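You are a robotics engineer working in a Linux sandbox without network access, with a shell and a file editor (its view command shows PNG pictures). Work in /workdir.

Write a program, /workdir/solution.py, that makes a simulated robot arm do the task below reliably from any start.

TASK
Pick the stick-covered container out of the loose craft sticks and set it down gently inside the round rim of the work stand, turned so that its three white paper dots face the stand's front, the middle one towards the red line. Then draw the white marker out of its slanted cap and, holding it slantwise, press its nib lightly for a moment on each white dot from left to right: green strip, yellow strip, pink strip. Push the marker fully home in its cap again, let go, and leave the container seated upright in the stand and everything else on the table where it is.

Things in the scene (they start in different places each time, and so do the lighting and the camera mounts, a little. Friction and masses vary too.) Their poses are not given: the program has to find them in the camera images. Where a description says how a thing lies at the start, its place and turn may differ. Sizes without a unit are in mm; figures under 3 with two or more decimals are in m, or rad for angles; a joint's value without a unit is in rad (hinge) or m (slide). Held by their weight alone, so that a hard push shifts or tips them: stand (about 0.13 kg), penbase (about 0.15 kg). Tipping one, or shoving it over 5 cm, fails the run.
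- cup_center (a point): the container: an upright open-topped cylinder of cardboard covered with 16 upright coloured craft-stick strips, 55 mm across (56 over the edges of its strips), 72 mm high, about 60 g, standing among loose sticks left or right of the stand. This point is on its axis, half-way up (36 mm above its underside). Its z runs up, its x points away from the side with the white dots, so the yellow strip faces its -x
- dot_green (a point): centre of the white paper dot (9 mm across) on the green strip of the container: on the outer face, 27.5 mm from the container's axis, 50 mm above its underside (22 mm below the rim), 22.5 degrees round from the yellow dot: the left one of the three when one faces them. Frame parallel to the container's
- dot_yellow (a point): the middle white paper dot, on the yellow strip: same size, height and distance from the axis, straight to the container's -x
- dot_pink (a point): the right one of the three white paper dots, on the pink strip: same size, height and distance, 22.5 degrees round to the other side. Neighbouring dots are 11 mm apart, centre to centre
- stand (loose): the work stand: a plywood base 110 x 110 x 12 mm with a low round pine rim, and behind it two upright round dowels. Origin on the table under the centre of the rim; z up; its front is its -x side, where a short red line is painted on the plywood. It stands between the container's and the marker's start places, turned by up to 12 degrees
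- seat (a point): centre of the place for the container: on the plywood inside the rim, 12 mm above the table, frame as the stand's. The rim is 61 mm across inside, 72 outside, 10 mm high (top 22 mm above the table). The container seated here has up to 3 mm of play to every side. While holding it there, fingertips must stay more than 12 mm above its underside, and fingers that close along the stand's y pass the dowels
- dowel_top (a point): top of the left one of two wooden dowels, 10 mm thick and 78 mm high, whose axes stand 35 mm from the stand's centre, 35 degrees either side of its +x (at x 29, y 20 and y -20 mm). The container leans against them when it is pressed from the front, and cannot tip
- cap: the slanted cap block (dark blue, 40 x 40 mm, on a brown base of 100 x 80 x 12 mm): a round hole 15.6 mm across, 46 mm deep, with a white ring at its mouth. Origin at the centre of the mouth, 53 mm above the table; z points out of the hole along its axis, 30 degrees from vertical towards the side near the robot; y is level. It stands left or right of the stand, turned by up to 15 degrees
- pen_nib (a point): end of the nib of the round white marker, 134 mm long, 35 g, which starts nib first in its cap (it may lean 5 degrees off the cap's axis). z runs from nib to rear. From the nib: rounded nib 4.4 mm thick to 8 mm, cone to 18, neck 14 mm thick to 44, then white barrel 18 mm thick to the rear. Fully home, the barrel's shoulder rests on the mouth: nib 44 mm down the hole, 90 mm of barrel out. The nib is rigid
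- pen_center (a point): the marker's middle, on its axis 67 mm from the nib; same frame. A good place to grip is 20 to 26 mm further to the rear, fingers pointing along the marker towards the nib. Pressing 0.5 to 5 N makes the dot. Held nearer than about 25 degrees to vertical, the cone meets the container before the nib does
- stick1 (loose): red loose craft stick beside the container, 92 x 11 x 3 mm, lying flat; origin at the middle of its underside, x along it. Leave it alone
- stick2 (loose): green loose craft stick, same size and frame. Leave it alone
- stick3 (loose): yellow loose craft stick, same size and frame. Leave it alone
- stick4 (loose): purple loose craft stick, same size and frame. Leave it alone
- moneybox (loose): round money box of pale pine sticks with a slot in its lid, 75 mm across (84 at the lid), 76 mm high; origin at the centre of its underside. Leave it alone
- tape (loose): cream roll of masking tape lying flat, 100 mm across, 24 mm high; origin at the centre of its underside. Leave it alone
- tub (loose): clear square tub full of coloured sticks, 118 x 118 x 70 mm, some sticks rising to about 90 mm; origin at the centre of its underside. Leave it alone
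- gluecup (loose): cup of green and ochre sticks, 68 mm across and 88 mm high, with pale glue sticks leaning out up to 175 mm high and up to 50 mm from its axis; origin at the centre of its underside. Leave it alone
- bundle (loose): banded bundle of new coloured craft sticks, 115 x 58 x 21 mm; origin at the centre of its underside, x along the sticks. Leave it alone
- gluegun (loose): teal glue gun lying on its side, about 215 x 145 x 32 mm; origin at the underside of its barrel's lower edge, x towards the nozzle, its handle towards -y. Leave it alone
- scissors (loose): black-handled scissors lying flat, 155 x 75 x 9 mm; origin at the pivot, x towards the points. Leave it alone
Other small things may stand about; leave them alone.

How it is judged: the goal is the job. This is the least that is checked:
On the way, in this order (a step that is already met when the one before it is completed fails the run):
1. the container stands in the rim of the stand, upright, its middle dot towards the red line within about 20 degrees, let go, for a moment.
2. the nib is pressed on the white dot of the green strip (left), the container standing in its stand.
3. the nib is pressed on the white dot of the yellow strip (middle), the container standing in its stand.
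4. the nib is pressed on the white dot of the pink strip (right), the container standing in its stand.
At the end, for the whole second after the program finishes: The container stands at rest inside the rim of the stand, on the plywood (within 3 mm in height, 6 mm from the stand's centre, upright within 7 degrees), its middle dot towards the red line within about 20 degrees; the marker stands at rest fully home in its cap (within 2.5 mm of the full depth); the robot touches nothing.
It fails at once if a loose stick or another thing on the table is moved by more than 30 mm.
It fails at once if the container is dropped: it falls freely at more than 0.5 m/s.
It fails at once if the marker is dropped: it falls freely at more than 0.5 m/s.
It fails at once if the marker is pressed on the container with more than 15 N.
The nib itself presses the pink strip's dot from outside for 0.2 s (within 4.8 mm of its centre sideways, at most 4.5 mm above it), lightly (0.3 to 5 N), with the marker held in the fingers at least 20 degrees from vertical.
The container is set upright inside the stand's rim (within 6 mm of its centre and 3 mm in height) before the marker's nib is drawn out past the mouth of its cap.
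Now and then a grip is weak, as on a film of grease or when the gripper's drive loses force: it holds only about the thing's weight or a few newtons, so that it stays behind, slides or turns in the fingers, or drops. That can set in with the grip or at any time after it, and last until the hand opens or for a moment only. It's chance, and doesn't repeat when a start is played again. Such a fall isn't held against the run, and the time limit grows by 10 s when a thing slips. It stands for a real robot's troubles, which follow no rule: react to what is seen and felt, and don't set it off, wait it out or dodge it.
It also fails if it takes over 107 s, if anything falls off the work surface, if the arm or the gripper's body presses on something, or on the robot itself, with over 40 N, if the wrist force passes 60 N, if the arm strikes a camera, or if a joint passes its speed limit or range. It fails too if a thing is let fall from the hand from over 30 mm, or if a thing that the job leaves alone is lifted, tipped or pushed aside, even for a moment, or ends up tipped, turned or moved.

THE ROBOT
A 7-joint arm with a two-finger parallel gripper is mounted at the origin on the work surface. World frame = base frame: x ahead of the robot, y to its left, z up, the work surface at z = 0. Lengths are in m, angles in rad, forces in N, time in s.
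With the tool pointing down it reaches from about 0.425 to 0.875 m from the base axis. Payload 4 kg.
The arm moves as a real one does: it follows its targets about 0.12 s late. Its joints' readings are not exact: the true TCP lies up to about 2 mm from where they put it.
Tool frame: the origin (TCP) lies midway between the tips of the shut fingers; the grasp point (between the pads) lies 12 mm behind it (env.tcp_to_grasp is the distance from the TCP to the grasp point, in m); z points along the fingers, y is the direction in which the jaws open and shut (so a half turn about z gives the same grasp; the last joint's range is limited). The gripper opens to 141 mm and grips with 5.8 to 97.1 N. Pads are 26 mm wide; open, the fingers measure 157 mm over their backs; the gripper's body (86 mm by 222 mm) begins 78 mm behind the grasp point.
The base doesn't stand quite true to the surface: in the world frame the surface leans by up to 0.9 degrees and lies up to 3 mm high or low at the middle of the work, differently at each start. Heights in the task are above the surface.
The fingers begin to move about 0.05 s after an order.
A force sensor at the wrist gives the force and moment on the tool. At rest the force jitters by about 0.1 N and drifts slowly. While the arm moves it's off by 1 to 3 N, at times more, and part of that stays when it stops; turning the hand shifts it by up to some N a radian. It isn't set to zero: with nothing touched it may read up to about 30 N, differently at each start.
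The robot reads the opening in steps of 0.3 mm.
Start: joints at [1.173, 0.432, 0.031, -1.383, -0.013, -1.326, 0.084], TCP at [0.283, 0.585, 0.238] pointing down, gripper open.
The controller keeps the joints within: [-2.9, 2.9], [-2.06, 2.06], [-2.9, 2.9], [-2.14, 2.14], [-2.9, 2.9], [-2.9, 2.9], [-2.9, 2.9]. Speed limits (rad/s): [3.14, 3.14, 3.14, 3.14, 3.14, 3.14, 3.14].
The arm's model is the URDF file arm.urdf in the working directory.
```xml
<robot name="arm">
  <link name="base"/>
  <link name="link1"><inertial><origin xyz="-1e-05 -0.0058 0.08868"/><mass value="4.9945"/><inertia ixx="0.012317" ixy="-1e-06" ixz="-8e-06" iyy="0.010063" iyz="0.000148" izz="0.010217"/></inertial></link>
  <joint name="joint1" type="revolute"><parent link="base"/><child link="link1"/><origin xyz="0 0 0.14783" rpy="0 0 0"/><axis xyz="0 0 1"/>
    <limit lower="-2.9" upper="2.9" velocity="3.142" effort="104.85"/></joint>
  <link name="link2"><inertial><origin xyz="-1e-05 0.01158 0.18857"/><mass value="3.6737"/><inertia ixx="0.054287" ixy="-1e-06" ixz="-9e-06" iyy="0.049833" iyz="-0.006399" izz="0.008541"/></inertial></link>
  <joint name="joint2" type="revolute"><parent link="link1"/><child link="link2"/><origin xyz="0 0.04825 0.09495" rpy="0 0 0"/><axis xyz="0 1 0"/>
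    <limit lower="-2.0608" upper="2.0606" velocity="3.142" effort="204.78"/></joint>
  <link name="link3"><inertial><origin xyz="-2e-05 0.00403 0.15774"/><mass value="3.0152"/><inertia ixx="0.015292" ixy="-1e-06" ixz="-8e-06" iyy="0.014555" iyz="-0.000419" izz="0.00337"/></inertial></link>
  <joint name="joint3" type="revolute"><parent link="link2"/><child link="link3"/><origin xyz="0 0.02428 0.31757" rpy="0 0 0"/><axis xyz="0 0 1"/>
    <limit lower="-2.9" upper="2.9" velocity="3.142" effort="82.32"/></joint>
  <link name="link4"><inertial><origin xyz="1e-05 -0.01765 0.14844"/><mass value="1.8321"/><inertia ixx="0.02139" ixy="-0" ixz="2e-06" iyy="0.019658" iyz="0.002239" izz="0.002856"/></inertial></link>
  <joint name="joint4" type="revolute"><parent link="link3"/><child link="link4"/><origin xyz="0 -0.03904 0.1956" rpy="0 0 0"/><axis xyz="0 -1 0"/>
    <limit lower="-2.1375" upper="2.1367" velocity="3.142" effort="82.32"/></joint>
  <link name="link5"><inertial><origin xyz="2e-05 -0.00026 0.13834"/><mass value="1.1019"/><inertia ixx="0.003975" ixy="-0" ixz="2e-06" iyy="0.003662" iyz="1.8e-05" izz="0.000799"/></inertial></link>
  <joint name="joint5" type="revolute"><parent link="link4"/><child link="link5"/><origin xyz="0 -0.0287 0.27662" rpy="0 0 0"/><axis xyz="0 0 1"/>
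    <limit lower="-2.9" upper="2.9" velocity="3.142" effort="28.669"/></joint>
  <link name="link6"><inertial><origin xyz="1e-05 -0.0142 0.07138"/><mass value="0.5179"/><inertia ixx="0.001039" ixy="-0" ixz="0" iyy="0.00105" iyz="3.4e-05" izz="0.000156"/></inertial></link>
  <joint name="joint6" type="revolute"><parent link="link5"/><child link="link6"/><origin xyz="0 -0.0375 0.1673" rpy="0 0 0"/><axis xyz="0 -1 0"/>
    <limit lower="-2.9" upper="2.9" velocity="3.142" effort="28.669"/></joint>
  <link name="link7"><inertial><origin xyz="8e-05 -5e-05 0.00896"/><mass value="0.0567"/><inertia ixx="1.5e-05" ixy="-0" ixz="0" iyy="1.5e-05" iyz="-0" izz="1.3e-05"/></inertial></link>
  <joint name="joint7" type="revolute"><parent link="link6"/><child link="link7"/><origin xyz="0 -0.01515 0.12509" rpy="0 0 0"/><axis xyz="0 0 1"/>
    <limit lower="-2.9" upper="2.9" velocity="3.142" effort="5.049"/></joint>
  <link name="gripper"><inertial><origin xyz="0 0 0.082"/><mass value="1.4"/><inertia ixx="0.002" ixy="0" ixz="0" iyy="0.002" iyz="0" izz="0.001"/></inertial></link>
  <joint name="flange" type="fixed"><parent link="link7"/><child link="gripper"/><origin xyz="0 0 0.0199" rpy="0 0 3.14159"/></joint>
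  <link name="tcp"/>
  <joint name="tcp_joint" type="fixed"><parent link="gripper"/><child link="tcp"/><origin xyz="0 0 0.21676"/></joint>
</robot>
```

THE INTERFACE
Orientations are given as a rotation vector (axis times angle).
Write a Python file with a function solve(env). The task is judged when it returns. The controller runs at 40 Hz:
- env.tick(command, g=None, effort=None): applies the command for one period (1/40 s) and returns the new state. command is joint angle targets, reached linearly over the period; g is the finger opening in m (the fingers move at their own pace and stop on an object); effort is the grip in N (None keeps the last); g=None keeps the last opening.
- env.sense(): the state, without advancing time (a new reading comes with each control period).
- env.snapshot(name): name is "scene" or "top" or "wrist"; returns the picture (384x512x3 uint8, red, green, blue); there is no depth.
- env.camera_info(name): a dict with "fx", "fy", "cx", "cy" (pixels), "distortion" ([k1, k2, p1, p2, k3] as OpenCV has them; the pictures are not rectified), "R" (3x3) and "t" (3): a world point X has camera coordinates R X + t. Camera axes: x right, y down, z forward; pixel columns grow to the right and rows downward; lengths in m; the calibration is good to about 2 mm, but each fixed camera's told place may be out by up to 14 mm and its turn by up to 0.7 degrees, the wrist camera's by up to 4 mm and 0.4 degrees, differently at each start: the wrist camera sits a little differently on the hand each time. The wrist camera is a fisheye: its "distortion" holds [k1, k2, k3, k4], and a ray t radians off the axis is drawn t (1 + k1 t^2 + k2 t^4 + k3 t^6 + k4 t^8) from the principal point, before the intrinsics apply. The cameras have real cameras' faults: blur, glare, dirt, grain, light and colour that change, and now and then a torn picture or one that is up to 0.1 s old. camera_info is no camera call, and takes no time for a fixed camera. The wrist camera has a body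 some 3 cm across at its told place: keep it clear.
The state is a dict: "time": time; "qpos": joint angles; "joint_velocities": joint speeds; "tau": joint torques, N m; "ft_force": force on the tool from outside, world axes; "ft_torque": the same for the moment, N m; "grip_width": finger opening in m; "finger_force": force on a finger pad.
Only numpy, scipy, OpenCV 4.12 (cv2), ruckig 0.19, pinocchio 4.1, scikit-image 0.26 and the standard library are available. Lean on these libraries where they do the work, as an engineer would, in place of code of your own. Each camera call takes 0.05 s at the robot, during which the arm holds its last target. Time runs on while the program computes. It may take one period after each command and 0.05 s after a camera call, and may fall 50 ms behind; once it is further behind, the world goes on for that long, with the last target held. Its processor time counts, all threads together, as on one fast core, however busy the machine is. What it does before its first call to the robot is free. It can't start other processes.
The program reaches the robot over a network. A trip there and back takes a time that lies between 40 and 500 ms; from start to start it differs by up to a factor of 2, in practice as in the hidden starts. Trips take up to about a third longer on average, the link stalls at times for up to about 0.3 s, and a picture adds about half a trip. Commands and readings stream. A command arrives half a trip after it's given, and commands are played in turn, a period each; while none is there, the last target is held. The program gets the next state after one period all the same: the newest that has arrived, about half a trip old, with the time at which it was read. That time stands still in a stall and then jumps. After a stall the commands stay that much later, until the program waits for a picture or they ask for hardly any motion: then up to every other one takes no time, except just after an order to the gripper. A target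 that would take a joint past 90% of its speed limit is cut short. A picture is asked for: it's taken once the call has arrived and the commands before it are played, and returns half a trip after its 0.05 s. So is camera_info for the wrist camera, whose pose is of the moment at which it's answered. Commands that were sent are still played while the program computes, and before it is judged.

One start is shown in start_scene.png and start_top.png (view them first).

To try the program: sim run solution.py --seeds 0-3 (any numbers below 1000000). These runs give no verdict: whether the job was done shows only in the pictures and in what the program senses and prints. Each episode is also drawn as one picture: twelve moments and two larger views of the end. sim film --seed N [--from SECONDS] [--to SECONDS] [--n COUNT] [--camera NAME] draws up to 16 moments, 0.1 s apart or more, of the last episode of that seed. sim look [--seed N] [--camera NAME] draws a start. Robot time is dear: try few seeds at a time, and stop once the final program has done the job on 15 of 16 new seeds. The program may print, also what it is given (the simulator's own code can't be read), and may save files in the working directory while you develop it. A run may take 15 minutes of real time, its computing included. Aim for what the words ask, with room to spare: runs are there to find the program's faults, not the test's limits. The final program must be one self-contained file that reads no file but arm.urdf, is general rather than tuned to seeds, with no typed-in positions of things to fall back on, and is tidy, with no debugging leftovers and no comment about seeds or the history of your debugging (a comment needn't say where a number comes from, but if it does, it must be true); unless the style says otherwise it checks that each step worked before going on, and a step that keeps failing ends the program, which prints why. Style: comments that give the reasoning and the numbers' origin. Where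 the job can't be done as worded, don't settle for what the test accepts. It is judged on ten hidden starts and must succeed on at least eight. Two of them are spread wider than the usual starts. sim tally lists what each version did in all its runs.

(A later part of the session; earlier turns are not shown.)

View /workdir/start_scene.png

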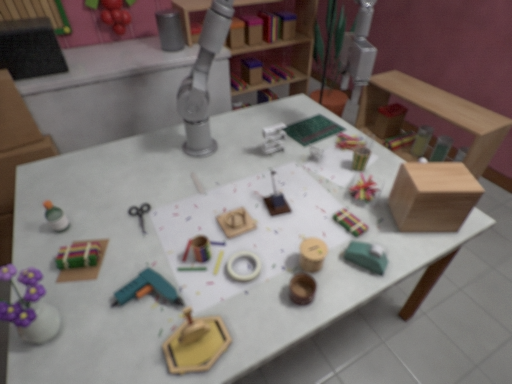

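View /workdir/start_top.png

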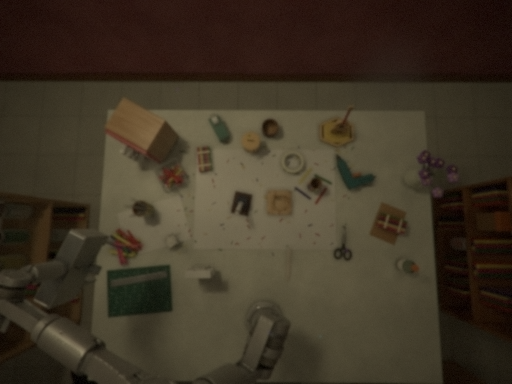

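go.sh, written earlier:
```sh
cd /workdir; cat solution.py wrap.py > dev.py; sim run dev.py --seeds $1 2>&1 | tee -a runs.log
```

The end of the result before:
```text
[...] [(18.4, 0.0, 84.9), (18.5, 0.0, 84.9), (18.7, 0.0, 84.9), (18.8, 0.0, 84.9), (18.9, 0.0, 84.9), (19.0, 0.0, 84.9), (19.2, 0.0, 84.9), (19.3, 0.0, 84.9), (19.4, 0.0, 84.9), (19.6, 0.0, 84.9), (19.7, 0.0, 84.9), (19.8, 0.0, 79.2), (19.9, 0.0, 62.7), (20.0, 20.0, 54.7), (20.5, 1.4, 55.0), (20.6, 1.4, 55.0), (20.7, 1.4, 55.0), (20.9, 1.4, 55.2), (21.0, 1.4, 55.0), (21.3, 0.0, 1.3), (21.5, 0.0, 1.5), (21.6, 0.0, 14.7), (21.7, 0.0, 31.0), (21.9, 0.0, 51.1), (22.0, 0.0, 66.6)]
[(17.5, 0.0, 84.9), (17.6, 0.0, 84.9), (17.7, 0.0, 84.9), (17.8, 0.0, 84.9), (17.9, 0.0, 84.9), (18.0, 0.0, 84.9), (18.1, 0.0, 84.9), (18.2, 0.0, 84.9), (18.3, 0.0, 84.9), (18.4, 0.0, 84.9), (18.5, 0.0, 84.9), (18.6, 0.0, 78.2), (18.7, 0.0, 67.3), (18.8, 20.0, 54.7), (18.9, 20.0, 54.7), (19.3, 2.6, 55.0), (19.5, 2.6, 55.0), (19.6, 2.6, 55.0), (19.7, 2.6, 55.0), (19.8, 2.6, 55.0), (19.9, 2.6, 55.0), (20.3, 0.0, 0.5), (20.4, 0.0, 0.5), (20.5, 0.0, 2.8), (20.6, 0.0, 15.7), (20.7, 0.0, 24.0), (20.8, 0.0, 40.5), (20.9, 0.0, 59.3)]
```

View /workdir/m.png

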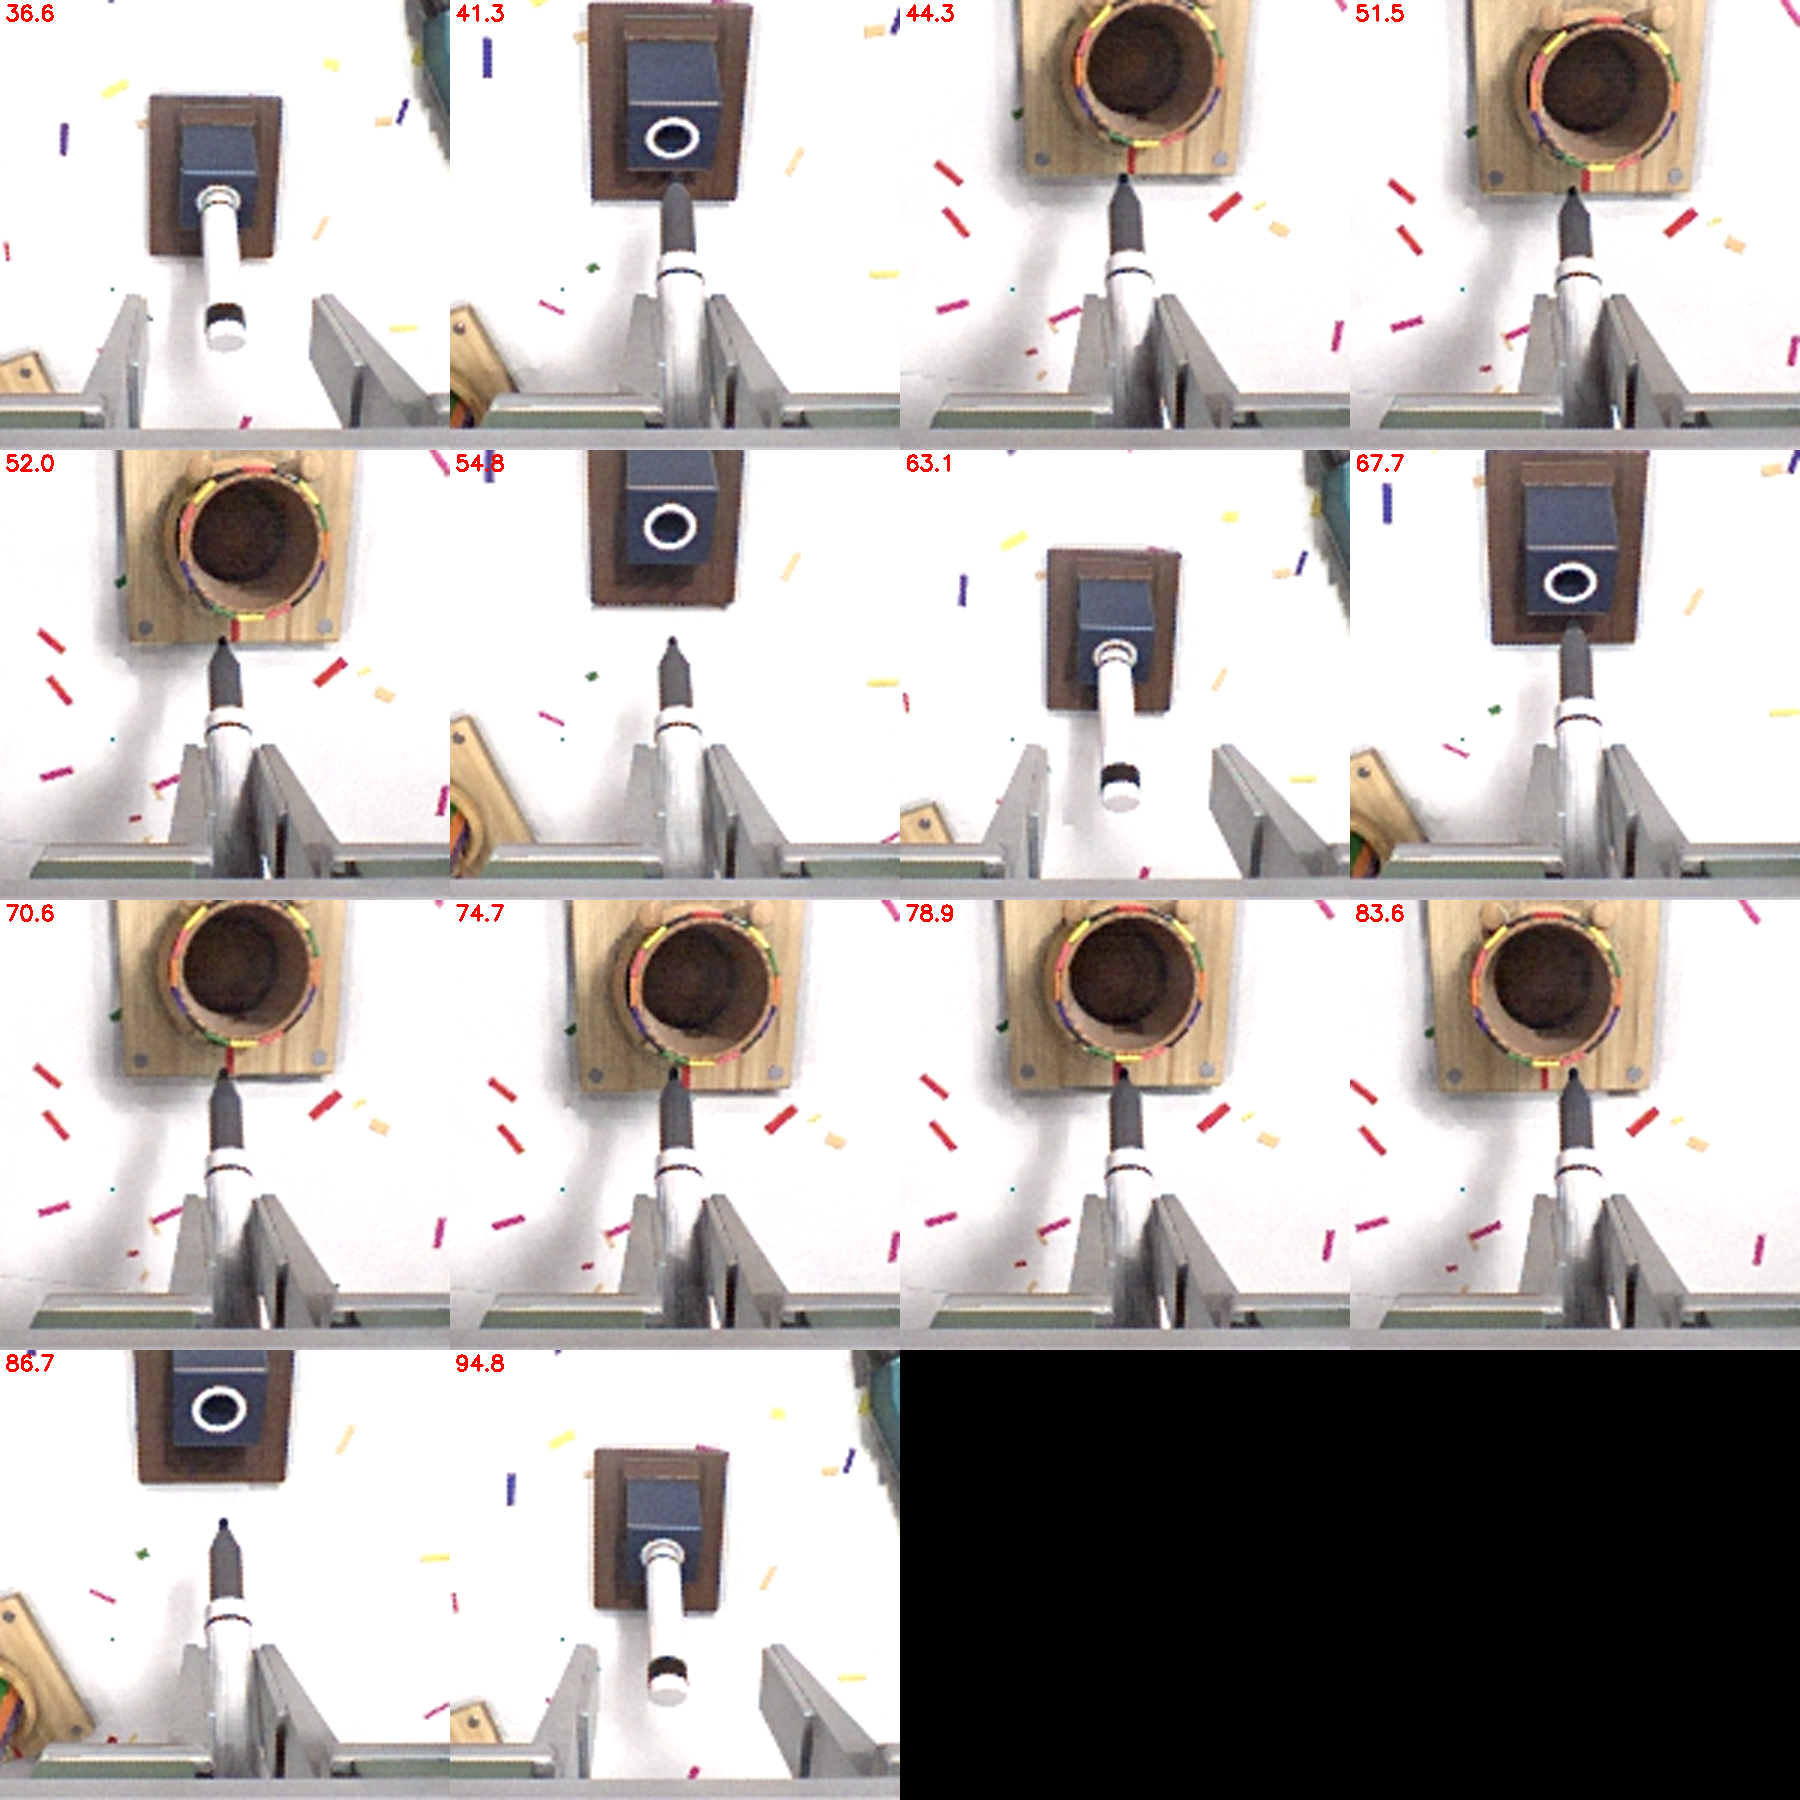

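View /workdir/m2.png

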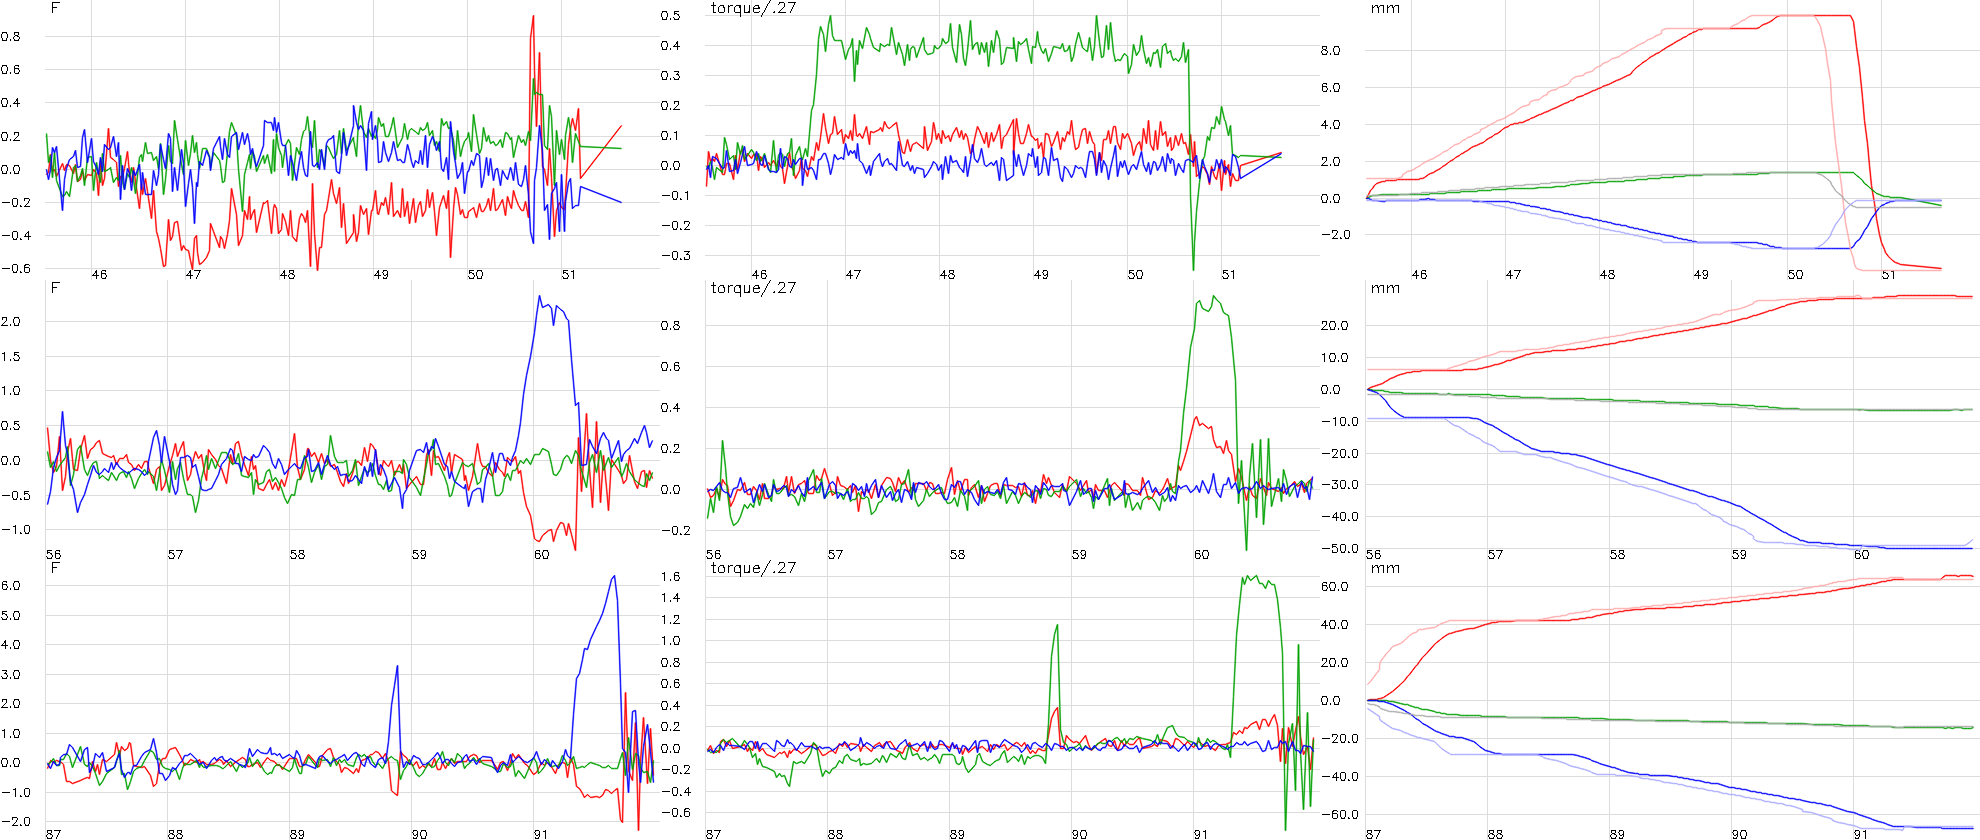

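```bash
cd /workdir && wc -l solution.py && sed -n 1,620p solution.py
```

```bash
cd /workdir && sed -n 620,1250p solution.py; cat wrap.py go.sh ed.py
```

```text
1306 solution.py
"""Seat the stick-covered container in its stand, dot it with the marker, and recap the marker."""
import itertools

import cv2
import numpy as np
import pinocchio as pin
from numpy.linalg import inv, norm
from scipy import ndimage
from scipy.optimize import least_squares

cv2.setNumThreads(1)


class Failure(Exception):
    """A step cannot be done; the message says why."""


class Setback(Exception):
    """A step went wrong in a way that another try may mend."""


# ---------------------------------------------------------------- geometry

def frame(p=(0, 0, 0), yaw=0.0, pitch=0.0, roll=0.0):
    T = np.eye(4)
    T[:3, :3], T[:3, 3] = pin.rpy.rpyToMatrix(roll, pitch, yaw), p
    return T


def apply(T, points):
    return np.asarray(points) @ T[:3, :3].T + T[:3, 3]


def wrap(angle):
    return (angle + np.pi) % (2 * np.pi) - np.pi


def heading(angle):
    return np.array([np.cos(angle), np.sin(angle), 0.0])


def hand_frame(pose):
    """A hand pose is (x, y, z, yaw, tilt): the TCP, the heading of the camera's side of the
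    hand, and the fingers' lean from straight down towards that heading."""
    return frame(pose[:3], pose[3], -pose[4], np.pi)


def shifted(pose, offset):
    return pose + np.r_[offset, 0, 0]


def slant(T):
    """The angle between a frame's z axis and the vertical."""
    return np.arccos(min(1, abs(T[2, 2])))


# ---------------------------------------------------------------- the arm

DT = 1 / 40
MODEL = pin.buildModelFromUrdf("arm.urdf")
DATA = MODEL.createData()
TCP = MODEL.getFrameId("tcp")
JOINT_RANGE = MODEL.upperPositionLimit - 0.025    # a margin for the servo's overshoot


def fk(q):
    pin.framesForwardKinematics(MODEL, DATA, np.asarray(q, float))
    return DATA.oMf[TCP].homogeneous.copy()


def ik(pose, q):
    """Newton's method from q. The spare freedom is spent on joint 3 = 0, an upright elbow."""
    T, q = hand_frame(pose), np.array(q, float)
    for _ in range(40):
        A = fk(q)
        error = np.r_[T[:3, 3] - A[:3, 3], pin.log3(T[:3, :3] @ A[:3, :3].T), -q[2]]
        if abs(error).max() < 1e-5:
            return q
        J = np.vstack([pin.computeFrameJacobian(MODEL, DATA, q, TCP, pin.LOCAL_WORLD_ALIGNED), np.eye(7)[2]])
        step = np.linalg.solve(J.T @ J + 1e-6 * np.eye(7), J.T @ error)
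        q += step * min(1, 0.4 / abs(step).max())
    return np.full(7, np.inf)


def reachable(pose, margin=0.0):
    bearing = np.arctan2(pose[1], pose[0])
    q = ik(pose, [bearing, 0.4, 0, -1.7, 0, -1.0, bearing - pose[3]])
    return bool((abs(q) < JOINT_RANGE - margin).all())


def wrist_middle(position):
    """The hand's heading when joint 7 is at zero. The arm's plane passes 48 mm to the side of
    the base axis (URDF)."""
    return np.arctan2(position[1], position[0]) + np.arcsin(0.048 / norm(position[:2]))


def wrist_yaw(yaw, position):
    """A heading, give or take full turns, as near as can be to the middle of joint 7's range."""
    return wrist_middle(position) + wrap(yaw - wrist_middle(position))


def pose_for(held, target):
    """The hand pose that brings a thing, whose frame in the hand is held, to the target frame.
    The jaws stay level: a thing squeezed between flat pads cannot be rolled against them."""
    H = target @ inv(held)
    yaw = wrist_yaw(np.arctan2(H[0, 1], -H[1, 1]), H[:3, 3])
    return pose_with(held[:3, 3], target[:3, 3], yaw, np.arctan2(H[:3, 2] @ heading(yaw), -H[2, 2]))


def pose_with(point_in_hand, target, yaw, tilt):
    return np.r_[target - apply(hand_frame((0, 0, 0, yaw, tilt)), point_in_hand), yaw, tilt]


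class Arm:
    def __init__(self, env):
        self.env = env
        self.state = env.sense()
        self.q = np.array(self.state["qpos"])
        T = fk(self.q)
        self.pose = np.r_[T[:3, 3], np.arctan2(T[1, 0], T[0, 0]), 0.0]
        self.history = [self.state]
        self.opening, self.effort, self.zero = None, None, None

    def tick(self):
        self.state = self.env.tick(self.q, self.opening, self.effort)
        if self.state["time"] > self.history[-1]["time"]:     # a stalled link repeats its last reading
            self.history.append(self.state)

    def hold(self, seconds):
        for _ in range(round(seconds / DT)):
            self.tick()

    def recent(self, key, count):
        return np.array([s[key] for s in self.history[-count:]])

    def hand(self):
        return fk(self.state["qpos"])

    def joints_for(self, pose, q):
        q = ik(pose, q)
        if not (abs(q) < JOINT_RANGE).all():
            raise Failure(f"the hand pose {np.round(pose, 3)} is out of reach")
        return q

    def step_to(self, pose):
        self.q, self.pose = self.joints_for(pose, self.q), np.array(pose)
        self.tick()

    def move(self, *poses, speed=0.45):
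        """Straight minimum-jerk legs through the poses, overlapping a little at the corners.
        Such a leg peaks at 1.875 times its mean speed and at 5.77 distance / duration^2."""
        legs = np.diff([self.pose, *poses], axis=0)
        length, turn = norm(legs[:, :3], axis=1), abs(legs[:, 3:]).max(1)
        spans = np.max([1.875 * length / speed, np.sqrt(5.77 * length / 1.0),
                        1.875 * turn / 2.0, np.sqrt(5.77 * turn / 7.0), np.full(len(legs), 0.3)], axis=0)
        starts = np.r_[0, np.cumsum(spans[:-1] - 0.3 * np.minimum(spans[:-1], spans[1:]))]
        total, pace = starts[-1] + spans[-1], 1.0
        while True:
            times = np.linspace(0, total, int(np.ceil(total * pace / DT)) + 1)[1:]
            u = np.clip((times[:, None] - starts) / spans, 0, 1)
            path = self.pose + (10 * u ** 3 - 15 * u ** 4 + 6 * u ** 5) @ legs
            joints = [self.q]
            for pose in path:
                joints.append(self.joints_for(pose, joints[-1]))
            load = abs(np.diff(joints[1:], axis=0)).max() / DT / (0.75 * MODEL.velocityLimit[0])
            if load <= 1:
                break
            pace *= 1.05 * load
        for self.pose, self.q in zip(path, joints[1:]):
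            self.tick()

    def settle(self, within=0.001, drift=0.003, timeout=1.5):
        """Wait until the readings show the hand at its target and nearly still (drift in m/s)."""
        for _ in range(round(timeout / DT)):
            self.tick()
            old, new = self.history[-min(5, len(self.history))], self.history[-1]
            A, B = fk(old["qpos"]), fk(new["qpos"])
            travel = norm(A[:3, 3] - B[:3, 3]) + 0.08 * norm(A[:3, 0] - B[:3, 0])   # the camera is 8 cm off the axis
            if norm(B[:3, 3] - self.pose[:3]) < within and travel <= drift * (new["time"] - old["time"]) \
                    and abs(new["qpos"] - self.q).max() < 0.02:
                return

    def grip(self, opening, effort=None):
        """Move the fingers, wait until they stop, and return the opening."""
        self.opening, self.effort = opening, effort
        start = self.state["time"]
        for _ in range(round(2.5 / DT)):
            self.tick()
            if self.state["time"] > start + 0.5 and np.ptp(self.recent("grip_width", 6)) < 0.0004:
                break
        return self.state["grip_width"]

    def tare(self):
        """The force sensor's offset changes with every move, so it is read anew at rest."""
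        self.settle(0.001, 0.003)
        self.hold(0.1)
        self.zero = {key: self.recent(key, 6).mean(0) for key in ("ft_force", "ft_torque")}

    def felt(self, key="ft_force", count=3):
        return self.recent(key, count).mean(0) - self.zero[key]

    def creep(self, offset, speed, stop, linger=0.0):
        """Advance steadily by offset; returns True as soon as stop() does. The arm and the
        readings trail the commands by about 0.35 s, so the watch may go on for linger seconds."""
        start, distance, gone = self.pose, norm(offset), 0.0
        while gone < distance:
            gone = min(distance, gone + speed * DT)
            self.step_to(shifted(start, offset * gone / distance))
            if stop():
                return True
        for _ in range(round(linger / DT)):
            self.tick()
            if stop():
                return True
        return False

    def push(self, target, limit, last, fast=0.015, slow=0.004, linger=0.35):
        """Go straight to a target pose until something resists with limit newtons, slowly over
        the last stretch. On contact the target is drawn back to where the hand is, so that the
        commands already given do not go on pressing. Returns whether there was contact."""
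        way = (target - self.pose)[:3]
        length = norm(way)
        way, last = way / length, min(last, length)
        touched = (self.creep(way * (length - last), fast, lambda: self.felt() @ way < -limit - 1, linger=0.1)
                   or self.creep(way * last, slow, lambda: self.felt() @ way < -limit, linger))
        if touched:
            self.step_to(shifted(self.pose, way * ((self.hand()[:3, 3] - self.pose[:3]) @ way)))
        return touched

    def look(self, still=True):
        """A wrist picture, with the joint reading that arrives along with it."""
        if still:
            self.settle(within=0.006)
        image = self.env.snapshot("wrist")
        self.state = self.env.sense()
        return View(image, self.state["qpos"], self.state["grip_width"])


# ---------------------------------------------------------------- outlines of the things
# An outline is a function of the camera's position in the thing's frame. It returns the edges
# in sight as rows (point, tangent, contrast). Contrast is +1 where a loop is darker inside than
# outside, -1 for the reverse, 0 where that depends on the light. Sizes are the task's, unless
# marked as measured, which means fitted to wrist pictures.

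STRIP = np.pi / 8
CUP_RADIUS, CUP_HEIGHT = 0.0275, 0.072
CUP_BORE = 0.0232                   # measured
SEAT_HEIGHT, RIM_HEIGHT = 0.012, 0.022
DOT_HEIGHT = 0.050
DOWELS = [0.035 * heading(np.radians(a))[:2] for a in (35, -35)]
CAP_SLANT = np.radians(30)
MOUTH = frame((0, 0, 0.053), pitch=-CAP_SLANT)      # in the frame of the table point under it
PEN_NECK, PEN_RADIUS, NIB_RADIUS = 0.044, 0.009, 0.0022
PEN_BAND, PEN_LINE = (0.120, 0.130), (0.0533, 0.0555)    # measured: two dark rings round the barrel


def line(a, b, step=0.003, contrast=0):
    a, b = np.array(a, float), np.array(b, float)
    count = max(2, int(norm(b - a) / step))
    u = (np.arange(count)[:, None] + 0.5) / count
    return np.hstack([a + (b - a) * u, np.tile([*(b - a) / norm(b - a), contrast], (count, 1))])


def circle(radius, z, count, contrast=0):
    a = np.arange(count) * 2 * np.pi / count
    c, s, one = np.cos(a), np.sin(a), np.ones(count)
    return np.c_[radius * c, radius * s, z * one, -s, c, 0 * one, contrast * one]


def rectangle(x0, x1, half_y, z, step, contrast=0):
    corners = [(x0, -half_y, z), (x1, -half_y, z), (x1, half_y, z), (x0, half_y, z)]
    return np.vstack([line(corners[i - 1], corners[i], step, contrast) for i in range(4)])


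def flanks(eye, radius, z0, z1, step, centre=(0, 0), end_radius=None, contrast=0):
    """The two silhouette lines of a rod or a slender cone along z."""
    d = eye[:2] - centre
    if norm(d) < 1.5 * radius:
        return np.zeros((0, 7))
    rows = []
    for side in (-1, 1):
        out = heading(np.arctan2(d[1], d[0]) + side * np.arccos(radius / norm(d)))[:2]
        ends = [(*(centre + radius * out), z0), (*(centre + (end_radius or radius) * out), z1)]
        rows.append(line(*ends[::side], step, contrast))
    return np.vstack(rows)


def transformed(T, edges):
    return np.hstack([apply(T, edges[:, :3]), edges[:, 3:6] @ T[:3, :3].T, edges[:, 6:]])


def facing(points, eye):
    """Cosine between the outward normal of a wall round the z axis and the way to the eye."""
    to_eye = eye - points[..., :3]
    return (points[..., :2] * to_eye[..., :2]).sum(-1) / norm(points[..., :2], axis=-1) / norm(to_eye, axis=-1)


def slab(start, ray, low, high):
    ray = np.where(abs(ray) < 1e-9, 1e-9, ray)
    a, b = (low - start) / ray, (high - start) / ray
    return np.minimum(a, b), np.maximum(a, b)


def behind_box(edges, eye, low, high):
    enter, leave = slab(edges[:, :3], eye - edges[:, :3], np.array(low), np.array(high))
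    return np.maximum(enter.max(1), 0) < np.minimum(leave.min(1), 1)


def behind_rod(edges, eye, radius, z0, z1, centre=(0, 0)):
    ray = eye - edges[:, :3]
    enter, leave = slab(edges[:, 2], ray[:, 2], z0, z1)
    enter, leave = np.maximum(enter, 0), np.minimum(leave, 1)
    p, d = edges[:, :2] - centre, ray[:, :2]
    nearest = np.clip(-(p * d).sum(1) / ((d * d).sum(1) + 1e-12), enter, np.maximum(enter, leave))
    return (enter < leave) & (norm(p + nearest[:, None] * d, axis=1) < radius)


# The rim's top catches more light than its walls and the shade at their feet.
STAND_TOPS = np.vstack([rectangle(-0.055, 0.055, 0.055, SEAT_HEIGHT, 0.004),
                        circle(0.0305, RIM_HEIGHT, 48, +1), circle(0.036, RIM_HEIGHT, 40, -1)])
RED_LINE = np.vstack([line((-0.053, -0.0018, SEAT_HEIGHT), (-0.040, -0.0018, SEAT_HEIGHT), 0.002, +1),
                      line((-0.040, 0.0018, SEAT_HEIGHT), (-0.053, 0.0018, SEAT_HEIGHT), 0.002, +1)])   # measured


def stand_outline(eye):
    edges = STAND_TOPS
    for centre in DOWELS:
        edges = edges[~behind_rod(edges, eye, 0.007, 0, 0.079, centre)]
    return np.vstack([edges, RED_LINE] + [flanks(eye, 0.005, 0.026, 0.076, 0.006, c) for c in DOWELS])


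def filled_stand_outline(eye):
    edges = stand_outline(eye)
    return edges[~behind_rod(edges, eye, 0.0325, SEAT_HEIGHT, 0.104)]     # also while it hovers


CUP_MOUTH = circle(CUP_BORE, CUP_HEIGHT, 64, +1)
CUP_TOP, CUP_FOOT = circle(CUP_RADIUS, CUP_HEIGHT, 32), circle(CUP_RADIUS, 0, 32)
CUP_SEAMS = np.vstack([line(0.028 * heading(a) + (0, 0, 0.018), 0.028 * heading(a) + (0, 0, 0.068), 0.007)
                       for a in (np.arange(16) + 0.5) * STRIP])


def plain_cup_outline(eye):
    """The edges that do not depend on how the container is turned."""
    return np.vstack([CUP_MOUTH, CUP_TOP[facing(CUP_TOP, eye) < -0.05], CUP_FOOT[facing(CUP_FOOT, eye) > 0.1],
                      flanks(eye, CUP_RADIUS, 0.004, 0.068, 0.006)])


def cup_outline(eye):
    return np.vstack([plain_cup_outline(eye), CUP_SEAMS[facing(CUP_SEAMS, eye) > 0.17]])


def seated_cup_outline(eye):
    edges = cup_outline(eye)
    hidden = edges[:, 2] < 0.014
    for centre in DOWELS:
        hidden |= behind_rod(edges, eye, 0.0065, 0, 0.067, centre)
    return edges[~hidden]


# Measured: the base's middle lies 6 mm beyond the mouth, and the white ring is 24 mm across.
CAP_BASE = transformed(inv(MOUTH), rectangle(-0.044, 0.056, 0.04, 0.012, 0.003, +1))
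CAP_BLOCK = np.vstack([rectangle(-0.02, 0.02, 0.02, 0, 0.003), circle(0.012, 0, 24, -1)]
                      + [line((x, y, 0), (x, y, -0.025)) for x in (-0.02, 0.02) for y in (-0.02, 0.02)])


def cap_outline(eye):
    eye = apply(inv(MOUTH), eye)
    edges = np.vstack([CAP_BASE[~behind_box(CAP_BASE, eye, (-0.0225, -0.0225, -0.06), (0.0225, 0.0225, 0.002))],
                       CAP_BLOCK[~behind_box(CAP_BLOCK, eye, (-0.0195, -0.0195, -0.06), (0.0195, 0.0195, -0.0005))]])
    return transformed(MOUTH, edges[~behind_rod(edges, eye, 0.0105, 0.001, 0.092)])


PEN_RINGS = np.vstack([circle(PEN_RADIUS, z, 28) for z in PEN_BAND])


def capped_pen_outline(eye):
    """Mostly the band: the white barrel is lost against the white paper."""
    return np.vstack([flanks(eye, PEN_RADIUS, 0.056, 0.076, 0.005), flanks(eye, PEN_RADIUS, 0.121, 0.129, 0.0015),
                      PEN_RINGS[facing(PEN_RINGS, eye) > 0.15]])


# Measured: the white barrel reaches its full width 46 mm from the nib.
PEN_COLLARS = np.vstack([circle(PEN_RADIUS, z, 36) for z in (0.0462, *PEN_LINE)])


def held_pen_outline(eye):
    """Mostly edges that run across the marker, since only those show it sliding."""
    view = eye / norm(eye)
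    side = np.cross((0, 0, 1), view) / norm(view[:2])
    tip = np.array([0, 0, NIB_RADIUS]) + NIB_RADIUS * np.cross(side, view)
    return np.vstack([line(tip - 0.001 * side, tip + 0.001 * side, 0.0004),
                      flanks(eye, NIB_RADIUS, 0.002, 0.007, 0.002, contrast=+1),
                      flanks(eye, 0.0027, 0.009, 0.017, 0.001, end_radius=0.0065, contrast=+1),
                      flanks(eye, 0.007, 0.020, 0.038, 0.005, contrast=+1),
                      PEN_COLLARS[facing(PEN_COLLARS, eye) > 0.75 * norm(view[:2])]])


# The strips' colours as the wrist camera sees them, anticlockwise from the one with the middle dot.
PAINT = dict(Y=(215, 200, 70), P=(215, 85, 110), K=(45, 45, 48), V=(65, 55, 135),
             O=(215, 120, 65), G=(50, 135, 60), R=(200, 50, 50))
STRIP_COLOURS = np.array([PAINT[c] for c in "YPKVOGYKRKYPOVKG"], float)


def painted(angles):
    """The container's colour at angles round its axis, blending over the seams."""
    position = (angles - np.pi) / STRIP
    blend = np.clip((position % 1 - 0.35) / 0.3, 0, 1)[..., None]
    strip = np.floor(position).astype(int)
    return (1 - blend) * STRIP_COLOURS[strip % 16] + blend * STRIP_COLOURS[(strip + 1) % 16]


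def hue_pattern(colours, weight):
    """Rows of colours as unit vectors, so that a dot product is a weighted correlation.
    Shading and glare change brightness more than hue, so half of the grey is dropped."""
    colours = colours - 0.5 * colours.mean(-1, keepdims=True)
    colours = colours - np.average(colours, axis=-2, weights=weight)[..., None, :]
    rows = (colours * np.sqrt(weight)[:, None]).reshape(*colours.shape[:-2], -1)
    return rows / (norm(rows, axis=-1, keepdims=True) + 1e-9)


# ---------------------------------------------------------------- the top camera

def overhead_candidates(image, info):
    """Likely table positions of stand, cap and container, as lists of (score, xy), best first.
    The picture is flattened onto the table and divided by the table's own shade, which takes out
    light and colour. The stand is then a tan square, the cap's base a dark oblong, and the
    container's mouth a dark brown disc. The camera's errors leave these up to 3 cm out."""
    step = 0.004
    X, Y = np.meshgrid(np.arange(0.26, 0.96, step), np.arange(-0.58, 0.58, step), indexing="ij")
    K = np.array([[info["fx"], 0, info["cx"]], [0, info["fy"], info["cy"]], [0, 0, 1]])

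    def flattened(height):
        P = np.dstack([X, Y, np.full_like(X, height)]) @ np.asarray(info["R"]).T + info["t"]
        flat = sample(image, ((P / P[..., 2:]) @ K.T)[..., :2])
        small = cv2.resize(flat, None, fx=0.25, fy=0.25, interpolation=cv2.INTER_AREA)
        table = ndimage.median_filter(ndimage.grey_closing(small, (9, 9, 1)), (5, 5, 1))
        relative = flat / (cv2.resize(table.astype(np.float32), flat.shape[1::-1]) + 1)
        shade = relative.mean(2)
        return np.clip(1 - shade, 0, 1), (relative[..., 0] - relative[..., 2]) / (shade + 0.3)

    def likeness(feature, full_contrast, inside, size):
        n = int(size / step)
        u, v = np.mgrid[-n:n + 1, -n:n + 1] * step
        padded = cv2.copyMakeBorder(feature, n, n, n, n, cv2.BORDER_REPLICATE)
        best = 0
        for a in np.radians([-14, -7, 0, 7, 14]):
            shape = inside(u * np.cos(a) + v * np.sin(a), v * np.cos(a) - u * np.sin(a))
            shape = cv2.GaussianBlur(shape.astype(np.float32), (0, 0), 1)
            contrast = cv2.matchTemplate(padded, shape, cv2.TM_CCOEFF) / (shape.var() * shape.size)
            best = np.maximum(best, cv2.matchTemplate(padded, shape, cv2.TM_CCOEFF_NORMED)
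                              * np.clip(contrast / full_contrast, 0, 1))
        return best

    dark, tan = flattened(SEAT_HEIGHT)
    high_dark, high_tan = flattened(CUP_HEIGHT)
    scores = dict(stand=likeness(tan, 0.08, lambda u, v: (abs(u) < 0.055) & (abs(v) < 0.055), 0.075),
                  cap=likeness(dark, 0.25, lambda u, v: (abs(u) < 0.05) & (abs(v) < 0.04), 0.068),
                  cup=likeness(high_dark, 0.25, lambda u, v: np.hypot(u, v) < CUP_RADIUS, 0.048)
                  * np.clip(cv2.blur(high_tan, (7, 7)) / 0.06, 0, 1))
    radius = np.hypot(X, Y)
    workable = (radius > 0.38) & (radius < 0.86) & (abs(Y) < X)
    found = {}
    for name, score in scores.items():
        score = score * workable
        tops = (score == ndimage.maximum_filter(score, 15)) & (score > 0.2)
        order = np.argsort(-score[tops])[:5]
        found[name] = list(zip(score[tops][order], np.c_[X[tops], Y[tops]][order]))
    return found


def best_layout(candidates):
    """The best-scoring choice that has the stand between the other two, as the task says."""
    best, best_score = None, 0
    for (a, stand), (b, cap), (c, cup) in itertools.product(*(candidates[k] for k in ("stand", "cap", "cup"))):
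        sideways = np.array([cap[1], cup[1]]) - stand[1]
        if sideways.prod() < 0 and abs(sideways).min() > 0.06:
            # They stand roughly abreast; the look-alikes are further back.
            score = a + b + c - 1.5 * max(0, np.ptp([stand[0], cap[0], cup[0]]) - 0.2)
            if score > best_score:
                best, best_score = dict(stand=stand, cap=cap, cup=cup), score
    return best


# ---------------------------------------------------------------- the wrist camera

LAST_ROW = 241      # the gripper's body fills the picture below this row


def sample(image, uv):
    grid = uv.reshape(len(uv), -1, 2).astype(np.float32)
    return cv2.remap(image, grid, None, cv2.INTER_LINEAR, borderMode=cv2.BORDER_REPLICATE).reshape(*uv.shape[:-1], -1)


class View:
    def __init__(self, picture, q, opening):
        self.picture = picture
        self.image = cv2.GaussianBlur(picture[:256].astype(np.float32), (0, 0), 0.6)
        self.hand, self.opening = fk(q), opening
        self._grain = None

    def grain(self):
        """Edge direction as a doubled-angle vector. Its length saturates with the contrast, so
        that the faint edges of an overexposed picture count about as much as bold ones."""
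        if self._grain is None:
            smooth = cv2.GaussianBlur(self.image, (0, 0), 0.8)
            gx, gy = cv2.Sobel(smooth, -1, 1, 0, scale=1 / 8), cv2.Sobel(smooth, -1, 0, 1, scale=1 / 8)
            xx, xy, yy = (cv2.transform(a * b, np.full((1, 3), 1 / 3)) for a, b in ((gx, gx), (gx, gy), (gy, gy)))
            strength = np.sqrt(xx + yy)
            gain = 1 / ((strength + 5) * (strength + 1e-3))
            self._grain = np.dstack([(xx - yy) * gain, 2 * xy * gain])
        return self._grain


class Thing:
    """An outline, and the unknowns x (with their prior spread) that place(x) turns into its frame."""

    def __init__(self, outline, place, x, spread, views=()):
        self.outline, self.place, self.views = outline, place, list(views)
        self.x, self.prior, self.spread = np.array(x, float), np.array(x, float), np.array(spread, float)

    @property
    def T(self):
        return self.place(self.x)


class Vision:
    """Fits outlines to wrist pictures. Its own unknowns are the camera's shift and turn on the
    hand (6), the table's height and two slopes, and the pixels by which glare eats into the dark
    side of an edge. Pictures from opposite headings make the camera's shift observable."""

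    def __init__(self, info, q):
        self.focal, self.centre = np.array([info["fx"], info["fy"]]), np.array([info["cx"], info["cy"]])
        self.distortion = np.asarray(info["distortion"])
        told = np.eye(4)
        told[:3, :3], told[:3, 3] = info["R"], info["t"]
        self.told_mount = inv(told @ fk(q))
        self.x, self.prior = np.zeros(11), np.zeros(11)
        self.spread = np.array([0.002] * 3 + [0.003] * 3 + [0.002, 0.008, 0.008, 0.3, 0.02])

    def mount(self):
        return frame(yaw=self.x[10]) @ self.told_mount @ pin.exp6(self.x[:6]).homogeneous

    def table_height(self, xy):
        return self.x[6] + self.x[7] * (xy[0] - 0.6) + self.x[8] * xy[1]      # 0.6 m: mid-reach

    def on_table(self, x):
        """The frame of a thing that stands on the table at (x, y, yaw, rise). The rise takes up
        the arm's error in height, which differs from place to place by a millimetre or two."""
        return frame((x[0], x[1], self.table_height(x) + x[3]), 0, -self.x[7], self.x[8]) @ frame(yaw=x[2])

    def project(self, P):
        r = np.hypot(P[..., 0], P[..., 1]) + 1e-12
        t = np.arctan2(r, P[..., 2])
        k, t2 = self.distortion, t * t
        bent = t * (1 + t2 * (k[0] + t2 * (k[1] + t2 * (k[2] + t2 * k[3]))))
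        return P[..., :2] * (bent / r)[..., None] * self.focal + self.centre

    def in_sight(self, P, view):
        """Pixels of camera-frame points, and which are in the picture and clear of the fingers."""
        uv = self.project(P)
        clear = (uv > 6).all(1) & (uv < (505, LAST_ROW)).all(1)
        mount, half = self.mount(), view.opening / 2
        for near, far in ((half - 0.002, half + 0.012), (-half - 0.012, -half + 0.002)):
            clear &= ~behind_box(apply(mount, P), mount[:3, 3], (-0.015, near, -0.09), (0.015, far, 0.003))
        return uv, clear

    def predict(self, thing, view, T):
        """The edges in sight, their pixels and normals, and their share of the whole outline."""
        to_camera = inv(view.hand @ self.mount()) @ T
        edges = thing.outline(inv(to_camera)[:3, 3])
        seen = transformed(to_camera, edges)
        uv, clear = self.in_sight(seen[:, :3], view)
        along = (self.project(seen[:, :3] + 1e-4 * seen[:, 3:6]) - uv) / 1e-4
        length = norm(along, axis=1)
        clear &= length > 100       # pixels per metre: an edge seen end-on has no direction
        normal = np.c_[-along[:, 1], along[:, 0]] / (length[:, None] + 1e-9)
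        return edges[clear], uv[clear], normal[clear], clear.mean()

    def good_views(self, thing, views, share=0.7):
        """The views that show most of the thing, from within 45 degrees of overhead."""
        T, mount = thing.T, self.mount()
        rays = [(v.hand @ mount)[:3, 3] - T[:3, 3] for v in views]
        return [v for v, ray in zip(views, rays) if norm(ray[:2]) < ray[2] and self.predict(thing, v, T)[3] > share]

    @staticmethod
    def agreement(view, at, normal):
        """For each row of pixel positions, how well the picture's edges there run as the outline's do."""
        doubled = np.c_[normal[:, 0] ** 2 - normal[:, 1] ** 2, 2 * normal.prod(1)].astype(np.float32)
        return sample(view.grain(), at).reshape(len(at), -1) @ doubled.ravel() / max(len(normal), 20)

    def quality(self, thing):
        """About 0.6 for an outline in its place, and up to about 0.3 for one laid over clutter."""
        seen = [(v, self.predict(thing, v, thing.T)) for v in thing.views]
        return float(np.mean([self.agreement(v, uv[None], normal)[0] if len(uv) else 0
                              for v, (_, uv, normal, _) in seen] or [0]))

    def shifted_scores(self, thing, view, T, shifts):
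        """The agreement for each level shift of a frame, with the projection linearised."""
        edges, uv, normal = (a[::2] for a in self.predict(thing, view, T)[:3])
        if not len(edges):
            return np.zeros(len(shifts))
        camera = inv(view.hand @ self.mount())
        P = apply(camera @ T, edges[:, :3])
        flow = np.stack([self.project(P + 0.01 * d) - self.project(P - 0.01 * d) for d in camera[:3, :2].T]) / 0.02
        at = shifts.astype(np.float32) @ flow.reshape(2, -1).astype(np.float32) + uv.astype(np.float32).ravel()
        return self.agreement(view, at.reshape(len(shifts), -1, 2), normal)

    def scan(self, thing, outer, outer_values, inner, inner_values):
        """Set two of a thing's unknowns, given by index, to their best pair of values, and centre
        the prior there. The edges in sight are worked out once for each outer value."""
        best, best_score = thing.x, -np.inf
        for value in outer_values:
            thing.x[outer] = value
            trials = np.tile(thing.x, (len(inner_values), 1))
            trials[:, inner] = inner_values
            frames, scores = np.array([thing.place(x) for x in trials]), np.zeros(len(trials))
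            for view in thing.views:
                edges, _, normal, _ = self.predict(thing, view, thing.T)
                if len(edges):
```

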